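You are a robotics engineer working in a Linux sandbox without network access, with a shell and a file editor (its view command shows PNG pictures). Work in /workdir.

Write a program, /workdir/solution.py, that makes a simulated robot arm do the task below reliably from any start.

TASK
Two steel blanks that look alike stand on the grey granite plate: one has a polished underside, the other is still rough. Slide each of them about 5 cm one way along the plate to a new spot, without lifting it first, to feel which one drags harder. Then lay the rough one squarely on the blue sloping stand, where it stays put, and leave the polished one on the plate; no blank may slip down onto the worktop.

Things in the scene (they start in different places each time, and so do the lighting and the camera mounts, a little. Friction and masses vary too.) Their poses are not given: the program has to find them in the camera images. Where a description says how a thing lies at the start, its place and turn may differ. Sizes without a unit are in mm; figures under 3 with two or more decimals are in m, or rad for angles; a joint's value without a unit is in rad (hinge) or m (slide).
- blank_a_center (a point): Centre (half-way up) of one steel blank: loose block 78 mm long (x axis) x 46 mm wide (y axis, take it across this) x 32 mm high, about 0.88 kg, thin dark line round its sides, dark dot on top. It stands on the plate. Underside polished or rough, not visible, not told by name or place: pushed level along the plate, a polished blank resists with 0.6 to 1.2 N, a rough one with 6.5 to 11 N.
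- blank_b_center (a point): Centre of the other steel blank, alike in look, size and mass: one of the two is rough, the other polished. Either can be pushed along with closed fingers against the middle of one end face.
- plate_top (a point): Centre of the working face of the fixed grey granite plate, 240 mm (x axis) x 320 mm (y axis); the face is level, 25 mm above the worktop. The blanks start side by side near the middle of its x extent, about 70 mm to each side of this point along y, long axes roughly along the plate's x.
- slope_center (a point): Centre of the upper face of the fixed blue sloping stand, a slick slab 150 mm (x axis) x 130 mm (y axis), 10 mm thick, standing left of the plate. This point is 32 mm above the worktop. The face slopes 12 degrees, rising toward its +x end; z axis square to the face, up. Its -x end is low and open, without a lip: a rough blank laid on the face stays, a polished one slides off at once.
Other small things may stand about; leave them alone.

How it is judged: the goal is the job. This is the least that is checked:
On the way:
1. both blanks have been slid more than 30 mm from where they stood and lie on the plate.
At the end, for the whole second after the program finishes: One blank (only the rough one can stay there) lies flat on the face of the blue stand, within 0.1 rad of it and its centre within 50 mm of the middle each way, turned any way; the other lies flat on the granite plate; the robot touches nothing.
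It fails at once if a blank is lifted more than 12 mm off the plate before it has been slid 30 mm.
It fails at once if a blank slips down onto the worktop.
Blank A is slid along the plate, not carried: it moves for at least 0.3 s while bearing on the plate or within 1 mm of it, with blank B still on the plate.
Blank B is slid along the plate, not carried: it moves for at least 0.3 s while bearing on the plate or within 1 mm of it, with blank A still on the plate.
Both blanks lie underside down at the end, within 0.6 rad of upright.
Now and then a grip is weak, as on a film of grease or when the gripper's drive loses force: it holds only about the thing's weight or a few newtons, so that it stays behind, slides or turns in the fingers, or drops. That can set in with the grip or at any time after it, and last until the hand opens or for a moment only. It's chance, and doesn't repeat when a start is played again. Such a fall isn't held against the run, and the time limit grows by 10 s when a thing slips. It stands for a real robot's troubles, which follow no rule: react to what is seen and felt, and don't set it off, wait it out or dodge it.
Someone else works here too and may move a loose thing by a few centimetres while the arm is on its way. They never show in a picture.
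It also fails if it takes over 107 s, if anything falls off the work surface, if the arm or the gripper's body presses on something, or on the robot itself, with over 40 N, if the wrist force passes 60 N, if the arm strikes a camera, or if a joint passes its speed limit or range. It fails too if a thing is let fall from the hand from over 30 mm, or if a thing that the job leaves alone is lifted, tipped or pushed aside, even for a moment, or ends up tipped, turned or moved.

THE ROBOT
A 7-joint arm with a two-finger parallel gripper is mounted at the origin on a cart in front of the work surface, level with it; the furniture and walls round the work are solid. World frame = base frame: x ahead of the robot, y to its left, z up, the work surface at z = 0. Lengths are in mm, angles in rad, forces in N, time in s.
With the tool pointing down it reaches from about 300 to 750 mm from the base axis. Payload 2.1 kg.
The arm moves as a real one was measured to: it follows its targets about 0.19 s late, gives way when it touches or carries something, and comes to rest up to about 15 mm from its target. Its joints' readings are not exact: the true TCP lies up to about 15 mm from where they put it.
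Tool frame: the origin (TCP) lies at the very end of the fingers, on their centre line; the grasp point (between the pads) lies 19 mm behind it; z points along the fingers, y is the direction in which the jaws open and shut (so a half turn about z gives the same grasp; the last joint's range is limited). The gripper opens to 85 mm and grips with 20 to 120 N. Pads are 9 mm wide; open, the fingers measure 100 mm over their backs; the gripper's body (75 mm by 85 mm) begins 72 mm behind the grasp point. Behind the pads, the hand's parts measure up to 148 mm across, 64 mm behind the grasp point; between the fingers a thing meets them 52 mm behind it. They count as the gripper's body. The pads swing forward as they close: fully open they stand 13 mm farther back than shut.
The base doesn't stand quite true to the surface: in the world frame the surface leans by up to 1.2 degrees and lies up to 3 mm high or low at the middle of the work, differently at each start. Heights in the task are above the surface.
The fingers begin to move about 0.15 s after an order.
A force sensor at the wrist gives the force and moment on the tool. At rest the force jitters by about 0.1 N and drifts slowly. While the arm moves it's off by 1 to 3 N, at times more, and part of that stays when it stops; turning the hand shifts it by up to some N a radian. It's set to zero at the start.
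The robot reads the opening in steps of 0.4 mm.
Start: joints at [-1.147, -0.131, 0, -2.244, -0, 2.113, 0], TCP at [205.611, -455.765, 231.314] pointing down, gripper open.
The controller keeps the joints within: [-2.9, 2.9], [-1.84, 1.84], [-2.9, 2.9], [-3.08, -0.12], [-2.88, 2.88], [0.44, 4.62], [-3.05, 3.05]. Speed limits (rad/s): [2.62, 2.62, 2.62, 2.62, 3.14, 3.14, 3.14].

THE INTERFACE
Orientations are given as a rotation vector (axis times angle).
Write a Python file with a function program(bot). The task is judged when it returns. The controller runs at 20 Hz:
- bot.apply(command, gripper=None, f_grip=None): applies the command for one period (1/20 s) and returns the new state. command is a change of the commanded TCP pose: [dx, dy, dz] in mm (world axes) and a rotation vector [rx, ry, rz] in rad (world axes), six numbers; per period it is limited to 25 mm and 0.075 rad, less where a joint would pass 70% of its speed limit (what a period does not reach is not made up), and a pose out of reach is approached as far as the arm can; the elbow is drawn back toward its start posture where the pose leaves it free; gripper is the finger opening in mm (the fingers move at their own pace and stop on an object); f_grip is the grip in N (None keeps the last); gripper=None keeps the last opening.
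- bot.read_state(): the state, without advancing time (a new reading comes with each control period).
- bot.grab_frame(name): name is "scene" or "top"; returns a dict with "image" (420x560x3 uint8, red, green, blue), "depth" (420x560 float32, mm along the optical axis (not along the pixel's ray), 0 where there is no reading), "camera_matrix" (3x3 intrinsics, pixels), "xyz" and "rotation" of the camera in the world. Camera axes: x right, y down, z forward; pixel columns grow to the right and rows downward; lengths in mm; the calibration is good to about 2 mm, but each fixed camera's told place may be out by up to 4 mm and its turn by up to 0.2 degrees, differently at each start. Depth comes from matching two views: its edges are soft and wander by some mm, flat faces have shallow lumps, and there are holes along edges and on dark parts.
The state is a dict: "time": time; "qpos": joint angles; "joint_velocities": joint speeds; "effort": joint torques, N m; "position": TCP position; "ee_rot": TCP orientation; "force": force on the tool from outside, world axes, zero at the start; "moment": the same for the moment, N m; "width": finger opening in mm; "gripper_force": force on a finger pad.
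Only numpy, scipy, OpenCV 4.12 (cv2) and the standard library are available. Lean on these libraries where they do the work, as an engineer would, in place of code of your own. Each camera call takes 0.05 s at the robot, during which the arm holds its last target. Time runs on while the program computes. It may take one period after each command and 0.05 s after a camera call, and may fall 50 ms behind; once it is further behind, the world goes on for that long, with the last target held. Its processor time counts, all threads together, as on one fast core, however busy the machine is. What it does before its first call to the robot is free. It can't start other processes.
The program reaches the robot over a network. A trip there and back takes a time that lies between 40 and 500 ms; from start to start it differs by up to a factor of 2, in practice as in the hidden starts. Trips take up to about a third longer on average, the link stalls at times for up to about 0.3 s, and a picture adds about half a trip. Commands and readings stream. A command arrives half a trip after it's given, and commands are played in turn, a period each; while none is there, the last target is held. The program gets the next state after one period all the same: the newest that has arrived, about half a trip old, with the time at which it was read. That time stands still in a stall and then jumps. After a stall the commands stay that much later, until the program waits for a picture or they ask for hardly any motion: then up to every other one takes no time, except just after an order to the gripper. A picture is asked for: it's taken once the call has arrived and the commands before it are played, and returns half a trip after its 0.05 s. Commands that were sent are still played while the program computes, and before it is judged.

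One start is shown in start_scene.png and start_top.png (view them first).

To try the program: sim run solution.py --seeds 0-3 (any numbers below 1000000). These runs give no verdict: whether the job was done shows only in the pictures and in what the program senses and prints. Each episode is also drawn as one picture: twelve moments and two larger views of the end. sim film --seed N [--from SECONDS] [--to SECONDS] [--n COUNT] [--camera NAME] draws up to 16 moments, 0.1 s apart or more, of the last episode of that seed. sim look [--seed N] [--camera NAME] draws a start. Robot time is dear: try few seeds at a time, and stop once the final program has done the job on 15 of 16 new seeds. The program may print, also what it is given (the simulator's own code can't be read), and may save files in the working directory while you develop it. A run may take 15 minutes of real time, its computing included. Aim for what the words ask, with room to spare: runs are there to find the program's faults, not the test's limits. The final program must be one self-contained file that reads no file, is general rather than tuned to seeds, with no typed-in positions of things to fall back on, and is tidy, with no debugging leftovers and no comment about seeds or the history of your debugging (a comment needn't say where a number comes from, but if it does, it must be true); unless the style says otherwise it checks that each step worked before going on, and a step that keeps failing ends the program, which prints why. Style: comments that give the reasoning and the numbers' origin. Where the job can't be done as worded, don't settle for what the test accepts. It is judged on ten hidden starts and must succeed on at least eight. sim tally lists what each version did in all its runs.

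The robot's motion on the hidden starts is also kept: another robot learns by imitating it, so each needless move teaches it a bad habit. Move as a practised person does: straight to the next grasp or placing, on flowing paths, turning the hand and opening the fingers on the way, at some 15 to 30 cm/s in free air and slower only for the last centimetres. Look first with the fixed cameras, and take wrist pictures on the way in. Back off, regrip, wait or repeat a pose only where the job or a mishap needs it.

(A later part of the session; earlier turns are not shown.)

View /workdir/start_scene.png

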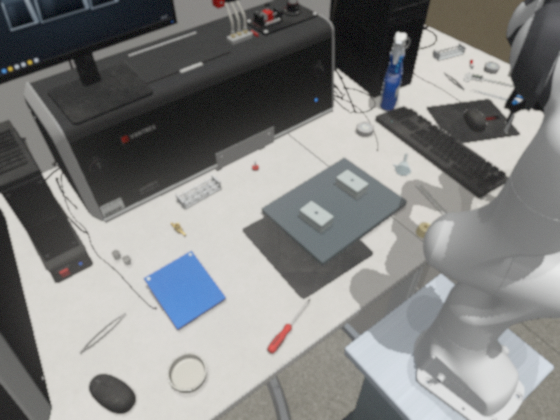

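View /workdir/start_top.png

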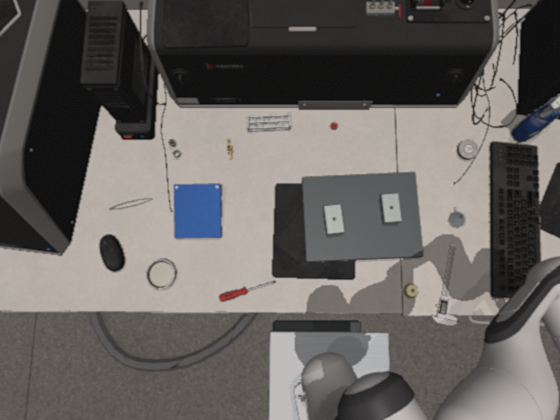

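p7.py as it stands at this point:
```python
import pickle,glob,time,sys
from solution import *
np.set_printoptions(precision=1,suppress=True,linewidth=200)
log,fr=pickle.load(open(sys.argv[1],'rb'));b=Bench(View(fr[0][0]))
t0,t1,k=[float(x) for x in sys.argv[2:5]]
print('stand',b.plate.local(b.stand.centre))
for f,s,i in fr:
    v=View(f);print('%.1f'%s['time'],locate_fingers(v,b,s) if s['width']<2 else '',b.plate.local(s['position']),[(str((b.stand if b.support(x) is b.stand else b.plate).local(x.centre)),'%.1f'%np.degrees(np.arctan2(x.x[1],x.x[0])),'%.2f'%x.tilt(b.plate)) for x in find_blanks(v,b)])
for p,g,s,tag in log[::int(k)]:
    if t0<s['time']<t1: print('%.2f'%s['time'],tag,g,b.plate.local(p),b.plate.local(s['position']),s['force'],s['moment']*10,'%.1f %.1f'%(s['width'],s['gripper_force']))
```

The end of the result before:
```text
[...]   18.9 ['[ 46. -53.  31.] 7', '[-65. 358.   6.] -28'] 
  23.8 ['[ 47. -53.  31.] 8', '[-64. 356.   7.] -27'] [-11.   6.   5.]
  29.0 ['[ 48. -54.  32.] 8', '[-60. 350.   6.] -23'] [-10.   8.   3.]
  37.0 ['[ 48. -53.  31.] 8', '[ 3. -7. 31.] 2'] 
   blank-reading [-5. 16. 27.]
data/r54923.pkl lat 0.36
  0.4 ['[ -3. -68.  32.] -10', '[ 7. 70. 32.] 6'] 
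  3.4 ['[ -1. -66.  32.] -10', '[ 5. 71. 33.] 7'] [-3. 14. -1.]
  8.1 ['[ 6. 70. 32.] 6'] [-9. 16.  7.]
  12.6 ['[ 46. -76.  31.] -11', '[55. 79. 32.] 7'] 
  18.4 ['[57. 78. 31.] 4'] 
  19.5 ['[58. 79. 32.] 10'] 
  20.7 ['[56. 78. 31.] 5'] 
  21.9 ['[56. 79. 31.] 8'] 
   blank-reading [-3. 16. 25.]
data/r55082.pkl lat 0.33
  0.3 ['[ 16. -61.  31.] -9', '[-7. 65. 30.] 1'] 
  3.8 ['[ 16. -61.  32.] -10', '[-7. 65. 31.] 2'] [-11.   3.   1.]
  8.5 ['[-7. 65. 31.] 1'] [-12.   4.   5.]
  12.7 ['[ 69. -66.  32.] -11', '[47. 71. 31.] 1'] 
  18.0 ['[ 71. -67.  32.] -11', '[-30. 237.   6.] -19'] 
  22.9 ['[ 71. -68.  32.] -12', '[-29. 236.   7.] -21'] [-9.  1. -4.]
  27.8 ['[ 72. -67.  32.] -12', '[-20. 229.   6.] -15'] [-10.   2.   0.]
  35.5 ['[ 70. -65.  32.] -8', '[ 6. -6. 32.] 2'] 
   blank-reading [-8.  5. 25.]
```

```bash
cd /workdir; python3 p7.py data/r54108.pkl 19.5 29 4 | tail -42; python3 p7.py data/r52765.pkl 19.5 34.5 5 | tail -52; ls -t pics | head -3
```

```bash
cd /workdir; cp $(ls -t pics/film*_14.png | head -1) a.png;  cp $(ls -t pics/film*_15.png | head -1) b.png; python3 -c "
import cv2,numpy as np
cv2.imwrite('t.png',np.vstack([cv2.resize(cv2.imread(n)[675:],None,fx=1.6,fy=1.6) for n in ('a.png','b.png')]))"
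```

View /workdir/t.png

```text
37.0  [-94.9 462.4  95.7] [('[ 3.  -7.3 31.4]', '-13.9', '0.21'), ('[ 48.3 -53.4  31.2]', '-0.7', '0.00')]
19.57 make_room 0.0 [-55.6 343.5  14.6] [-56.6 333.2  43.2] [ 0.1 -0.8  0. ] [0.5 0.1 0.3] 47.7 0.0
19.74 make_room 0.0 [-55.4 343.9  13.3] [-58.1 333.3  37.9] [-0.3  0.  -0.4] [ 0.4 -0.2  0.2] 21.3 0.0
19.94 make_room 0.0 [-55.4 343.9  11.7] [-60.3 334.6  27.1] [-0.1 -1.3 -0.1] [ 0.4 -0.3  0.1] 0.0 0.0
20.17 make_room 0.0 [-55.4 343.9   5.3] [-59.9 337.5  16.7] [-0.2 -0.2 -0.9] [ 0.6 -0.4  0.2] 0.0 0.0
20.34 make_room 0.0 [-55.4 343.9  -1.9] [-59.1 338.   14.6] [-0.1 -0.2 -0.4] [ 0.5 -0.6  0. ] 0.0 0.0
20.57 make_room 0.0 [-55.3 343.9  -9.1] [-58.3 337.9  14.2] [-0.3 -0.5  0.6] [ 0.4 -0.3  0.1] 0.0 0.0
20.73 make_room 0.0 [-55.3 343.8 -16.2] [-58.  338.2  10. ] [ 0.2 -0.7 -0.3] [ 0.5 -0.5  0.1] 0.0 0.0
20.95 make_room 0.0 [-54.5 339.9 -20.4] [-57.4 338.8   5.1] [-2.4 -1.6  9.5] [-2.8  7.8  0.3] -0.0 5.3
21.16 make_room 0.0 [-52.7 330.7 -20.7] [-57.4 338.8   5.1] [-2.9 -2.   9.2] [-3.6  8.8  0.4] -0.0 4.6
21.31 make_room 0.0 [-50.8 321.1 -20.7] [-57.4 338.8   5. ] [-3.6 -2.2 12.2] [-4.2 11.1  0.4] -0.0 6.2
21.53 make_room 0.0 [-48.9 311.5 -20.7] [-57.3 338.7   4.9] [-5.  -0.4 13.6] [ 0.8 15.5  0.3] -0.0 6.9
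21.77 make_room 0.0 [-47.3 302.9 -20.6] [-57.2 338.4   4.8] [-7.   2.1 17.6] [ 8.8 22.2  0.3] -0.0 8.8
21.97 make_room 0.0 [-46.8 300.7 -20.6] [-57.2 338.1   4.8] [-7.6  5.5 17.6] [19.4 24.   0.1] -0.0 8.8
22.16 make_room 0.0 [-47.  301.5 -18.4] [-57.1 337.8   4.8] [-8.1  9.2 17.4] [31.1 25.4 -0. ] -0.0 8.6
22.37 hover_over 0.0 [-48.2 307.5  -1.7] [-56.8 337.1   4.8] [-8.1 11.5 17.2] [37.1 25.1 -0.1] -0.0 8.4
22.54 find 0.0 [-49.4 312.2  29.6] [-56.2 336.3   4.8] [-7.5 11.2 16.3] [36.6 24.1 -0.1] -0.0 8.1
22.76 find 0.0 [-49.5 312.5  42.6] [-55.9 336.    5. ] [-5.1  9.5 11.4] [30.1 16.  -0.2] -0.0 5.6
22.97 find 0.0 [-49.5 312.5  42.6] [-50.6 328.3   5.6] [ 0.  -0.4 -0.1] [ 0.3 -0.1  0.2] -0.0 0.0
23.15 find 0.0 [-49.5 312.5  42.6] [-44.1 317.8  16. ] [ 0.2 -1.  -0.5] [-0.4 -0.5  0.3] 0.0 0.0
24.02 make_room 0.0 [-49.7 315.   40.9] [-43.4 318.   41.7] [ 0.1 -0.3 -0.1] [ 0.1 -0.2  0.1] 0.0 0.0
24.25 make_room 0.0 [-50.4 324.4  34.2] [-43.4 318.   41.7] [-0.  -0.4 -0.2] [-0.  -0.2  0.2] 0.0 0.0
24.45 make_room 0.0 [-51.1 334.9  26.6] [-43.4 318.   41.7] [ 0.1 -0.3 -0.1] [ 0.1 -0.1  0.1] 0.0 0.0
24.63 make_room 0.0 [-51.8 345.4  19.2] [-44.4 319.2  41.2] [ 0.3 -0.3  0.4] [-0.2 -0.4  0. ] 0.0 0.0
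24.80 make_room 0.0 [-52.3 351.6  14.7] [-49.1 323.7  37.2] [ 0.3 -0.2  0.3] [ 0.1 -0.3  0.1] 0.0 0.0
25.02 make_room 0.0 [-52.3 352.   14.4] [-55.3 332.2  29.3] [-0.2 -0.2  0.1] [ 0.1 -0.2  0.1] 0.0 0.0
25.23 make_room 0.0 [-52.3 352.   11.5] [-57.4 341.6  22.6] [-0.2 -0.2  0.1] [ 0.3 -0.5  0.1] 0.0 0.0
25.41 make_room 0.0 [-52.3 352.    4.6] [-58.  347.5  17.8] [-0.2 -0.1 -0.4] [ 0.4 -0.6  0.1] 0.0 0.0
25.65 make_room 0.0 [-52.2 352.   -2.6] [-57.3 348.8  16.2] [-0.  -0.4 -0. ] [ 0.2 -0.6  0.1] 0.0 0.0
25.79 make_room 0.0 [-52.2 352.   -9.7] [-57.2 348.9  14.9] [-0.2 -0.5  0.4] [ 0.3 -0.6  0.1] 0.0 0.0
26.05 make_room 0.0 [-52.1 351.7 -16.6] [-56.8 348.9   7. ] [-0.4  0.2  0.2] [ 0.2 -0.7  0. ] 0.0 0.0
26.24 make_room 0.0 [-51.  345.9 -19.5] [-56.2 349.3   5.1] [-2.4 -1.3  7.4] [-2.2  7.6  0.5] -0.0 3.9
26.44 make_room 0.0 [-49.1 336.4 -19.6] [-56.2 349.3   5. ] [-2.6 -1.6  9.7] [-2.9  8.8  0.5] -0.0 4.9
26.64 make_room 0.0 [-47.2 326.8 -19.6] [-56.2 349.3   5. ] [-3.2 -1.9 12. ] [-3.5 11.4  0.6] 0.0 6.0
26.83 make_room 0.0 [-45.3 317.2 -19.6] [-56.2 349.3   5. ] [-4.2 -1.2 13.1] [-1.2 13.8  0.5] 0.0 6.5
27.05 make_room 0.0 [-43.8 309.8 -19.6] [-56.1 349.    4.9] [-6.5  2.4 15.8] [ 9.5 20.9  0.2] -0.0 7.9
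27.25 make_room 0.0 [-43.6 308.8 -19.6] [-56.  348.7   4.8] [-7.9  6.6 16.8] [22.2 25.8 -0.2] -0.0 8.4
27.43 make_room 0.0 [-44.  310.6 -14.6] [-56.  348.4   4.8] [-8.6 10.2 16.5] [32.2 26.5 -0.6] -0.0 8.2
27.64 hover_over 0.0 [-45.4 317.4   5.8] [-55.6 347.8   4.8] [-8.3 11.6 16. ] [37.  24.8 -0.3] -0.0 7.9
27.84 find 0.0 [-46.3 320.6  36.3] [-53.  344.1   4.9] [-7.4 11.  15.5] [36.  22.7 -0.2] -0.0 7.7
28.00 find 0.0 [-46.4 320.7  42.5] [-52.1 342.9   5. ] [-5.4 10.1 11.3] [31.5 16.  -0.5] -0.0 5.7
28.25 find 0.0 [-46.4 320.7  42.5] [-45.9 334.1   6. ] [-0.2 -0.1 -0.3] [-0.2 -0.2  0.1] 0.0 0.0
19.54 make_room 0.0 [-15.4 229.   42.1] [-15.3 233.   51. ] [-0.7  0.2  0.4] [-0.2  0.3  0.2] 76.0 0.0
19.78 make_room 0.0 [-16.3 228.7  25.8] [-15.1 232.6  50.9] [-0.7  0.1  0.5] [-0.1  0.3  0.2] 57.5 0.0
20.04 make_room 0.0 [-16.7 228.6  20.3] [-17.3 229.2  42.9] [-0.6 -0.6  0.4] [-0.2  0.1  0.1] 18.9 0.0
20.29 make_room 0.0 [-16.7 228.6  18.6] [-20.9 227.1  27.8] [-0.5  0.3 -0.1] [-0.  -0.   0.1] 0.0 0.0
20.54 make_room 0.0 [-16.7 228.5  10.5] [-21.4 226.5  21.7] [-0.6 -0.2  0.2] [ 0.1 -0.   0. ] 0.0 0.0
20.79 make_room 0.0 [-16.7 228.5   1.5] [-20.7 226.5  21. ] [-0.5 -0.4  0.6] [0.2 0.  0. ] 0.0 0.0
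21.03 make_room 0.0 [-16.7 228.5  -7.4] [-20.4 226.5  13.9] [-0.2  0.3  0.5] [0.1 0.  0.1] 0.0 0.0
21.29 make_room 0.0 [-15.1 224.8 -13.4] [-19.9 226.7  11.1] [-3.7 -1.6  9.5] [-3.3 10.6  0.3] 0.0 4.4
21.52 make_room 0.0 [-10.4 213.7 -13.7] [-19.9 226.7  11. ] [-4.7 -1.6 13.7] [-3.5 13.4  0.3] 0.0 6.7
21.79 make_room 0.0 [ -5.5 202.4 -13.7] [-19.7 226.4  11. ] [-7.2  1.9 15.2] [ 6.9 20.5  0.2] -0.0 7.5
22.04 make_room 0.0 [ -1.1 192.  -13.7] [-19.6 226.1  10.9] [-9.1  5.4 16.1] [17.9 26.2  0.1] -0.0 7.8
22.30 make_room 0.0 [ -0.1 189.9 -13.6] [-19.3 225.6  10.9] [-10.5   9.1  17.2] [28.6 31.2 -0. ] -0.0 8.4
22.51 make_room 0.0 [ -1.4 192.9  -4.9] [-19.2 225.3  10.9] [-11.7  11.5  18.2] [36.2 34.8  0. ] -0.0 8.7
22.80 find 0.0 [ -4.5 200.3  26.1] [-19.2 225.3  10.9] [-11.5  11.1  16.9] [34.6 33.3  0.1] -0.0 8.2
23.03 find 0.0 [ -4.8 201.3  51.3] [-13.7 219.1  11.3] [-2.3  4.3  4. ] [9.7 4.2 0.1] -0.0 1.8
23.30 find 0.0 [ -4.8 201.3  51.6] [ -0.1 205.5  23.7] [-0.9 -0.1 -1.5] [-0.7 -0.   0.2] 0.0 0.0
24.00 find 0.0 [ -4.7 201.   51.7] [  1.8 206.8  50.7] [-0.5  0.  -0.1] [-0.3  0.5  0.1] 0.0 0.0
24.28 find 0.0 [  0.6 172.   64.7] [  1.8 206.8  50.7] [-0.4 -0.  -0.1] [-0.3  0.5  0.1] 0.0 0.0
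24.53 find 0.0 [  5.8 143.1  77.6] [  2.4 205.3  50.7] [-0.7  0.9 -0.3] [0.5 0.5 0.2] 0.0 0.0
24.78 find 0.0 [  5.9 142.7  77.7] [ 12.7 173.7  60. ] [-0.3 -0.5 -0.6] [-0.1  0.2  0.1] 0.0 0.0
25.56 make_room 0.0 [  5.9 142.8  77.7] [ 15.6 145.1  74.5] [-0.7 -0.2  0.1] [-0.   0.4  0.1] 0.0 0.0
25.79 make_room 0.0 [  4.3 149.6  73.3] [ 15.6 145.1  74.5] [-0.6 -0.2  0.1] [0.1 0.4 0.2] 0.0 0.0
26.04 make_room 0.0 [  1.3 163.   64.6] [ 15.4 145.5  74.5] [-0.5 -0.1  0.3] [-0.2  0.4  0.2] 0.0 0.0
26.30 make_room 0.0 [ -1.8 176.5  55.8] [ 11.1 151.1  73.4] [-0.2 -0.6  0.5] [-0.1  0.3  0.1] 0.0 0.0
26.55 make_room 0.0 [ -4.9 190.   47. ] [  3.5 160.8  68.4] [-0.8 -0.5  0.8] [0.1 0.1 0.1] 0.0 0.0
26.80 make_room 0.0 [ -7.9 203.5  38.2] [ -5.2 172.3  59.2] [-0.6 -0.1  0.3] [0.1 0.2 0.1] 0.0 0.0
27.02 make_room 0.0 [-11.  217.   29.4] [ -8.9 183.5  51.6] [-0.6  0.4  0.1] [-0.   0.1  0.1] 0.0 0.0
27.31 make_room 0.0 [-13.8 229.4  21.4] [-12.6 199.4  41.7] [-1.2 -0.5  0.8] [ 0.  -0.1  0.1] 0.0 0.0
27.55 make_room 0.0 [-14.4 231.9  19.8] [-15.7 212.6  33.3] [-0.3 -0.1 -0.2] [-0.1 -0.   0.1] 0.0 0.0
27.69 make_room 0.0 [-14.4 231.9  16.8] [-17.5 220.1  28.5] [-0.8  0.2  0.1] [ 0.1 -0.   0.1] 0.0 0.0
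28.06 make_room 0.0 [-14.4 231.9   8.1] [-18.8 228.6  22.1] [-0.5 -0.2  0.5] [-0.1 -0.2  0.1] 0.0 0.0
28.31 make_room 0.0 [-14.4 231.8  -0.8] [-18.3 228.9  20.6] [-0.8 -0.3  0.3] [-0.2 -0.   0. ] 0.0 0.0
28.55 make_room 0.0 [-14.4 231.8  -9.7] [-18.2 228.9  12.8] [-0.6  0.   0.6] [ 0.  -0.1  0.1] 0.0 0.0
28.80 make_room 0.0 [ -9.5 228.  -14.2] [-17.7 229.2  11.2] [-3.5 -1.6  8.4] [-4.4  8.6  0.4] 0.0 4.0
29.06 make_room 0.0 [  0.3 220.4 -14.2] [-17.8 229.2  11.1] [-4.7 -2.1 13.2] [-5.2 12.5  0.6] 0.0 6.5
29.28 make_room 0.0 [ 10.2 212.7 -14.2] [-17.6 229.   11. ] [-6.9  0.3 14.7] [ 2.3 19.2  0.5] -0.0 7.2
29.54 make_room 0.0 [ 20.  205.1 -14.2] [-17.2 228.8  11.1] [-11.7   3.4  16.5] [11.9 33.3  0.7] -0.0 8.0
29.80 make_room 0.0 [ 26.6 200.  -14.2] [-16.8 228.5  11.1] [-15.9   6.4  17.8] [21.7 47.   0.8] -0.0 8.7
30.04 make_room 0.0 [ 26.7 200.  -13.5] [ -9.4 225.4  11.1] [-14.    7.3  16.6] [23.2 40.5  0.8] -0.0 8.1
30.29 hover_over 0.0 [ 21.4 204.1   4.6] [  1.2 220.8  11.1] [-13.3   7.4  17.2] [23.8 39.6  1.1] -0.0 8.3
30.55 find 0.0 [ 17.6 207.4  40.7] [  2.2 220.5  11.2] [-10.    5.7  10.9] [17.8 27.8  0.8] -0.0 5.3
30.78 find 0.0 [ 17.5 207.5  50.8] [ 13.6 211.8  13.1] [-1.2 -0.8 -0.1] [-0.9  0.1  0.2] 0.0 0.0
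31.02 find 0.0 [ 17.5 207.5  50.8] [ 21.9 211.4  31. ] [-0.5 -0.5  0. ] [-0.1  0.2  0.1] 0.0 0.0
31.81 pick 76.0 [ 17.5 207.5  50.8] [ 23.3 212.8  49.6] [-0.6 -0.1  0.5] [-0.2  0.3  0.2] 0.0 0.0
32.03 pick 76.0 [ 17.5 207.5  50.8] [ 23.3 212.8  49.6] [-0.7  0.   0.5] [-0.1  0.3  0.1] 0.0 0.0
32.30 descend 76.0 [ 14.9 210.7  43.3] [ 23.3 212.8  49.6] [-0.6  0.1  0.5] [-0.1  0.3  0.1] 38.6 0.0
32.55 descend 76.0 [  7.8 219.4  21.5] [ 23.3 212.8  49.6] [-0.6  0.   0.7] [-0.2  0.3  0.1] 75.3 0.0
32.77 descend 76.0 [  6.3 221.2   3.6] [ 17.9 213.4  44.1] [-0.6 -0.5  0.8] [-0.2  0.1  0.1] 76.0 0.0
33.05 pick 76.0 [  6.3 221.2 -12.7] [  7.3 219.6  23. ] [-0.8  0.6  0.8] [0.2 0.1 0.2] 76.0 0.0
33.28 pick 76.0 [  6.3 221.2 -18.2] [  6.2 221.5   9.5] [-1.6  0.   4.2] [0.2 2.9 0.7] 76.0 1.1
33.55 hover_over 76.0 [  6.3 221.3  -5.7] [  6.6 221.9   9. ] [-5.3 -2.3 15.5] [ 0.5 15.2  2.8] 76.0 7.7
33.80 find 76.0 [  6.4 221.5  43.4] [  6.6 221.9   9. ] [-5.2 -2.6 15.7] [ 0.2 15.   2.7] 76.0 7.9
film_31_15.png
film_31_14.png
film_29_10.png
```

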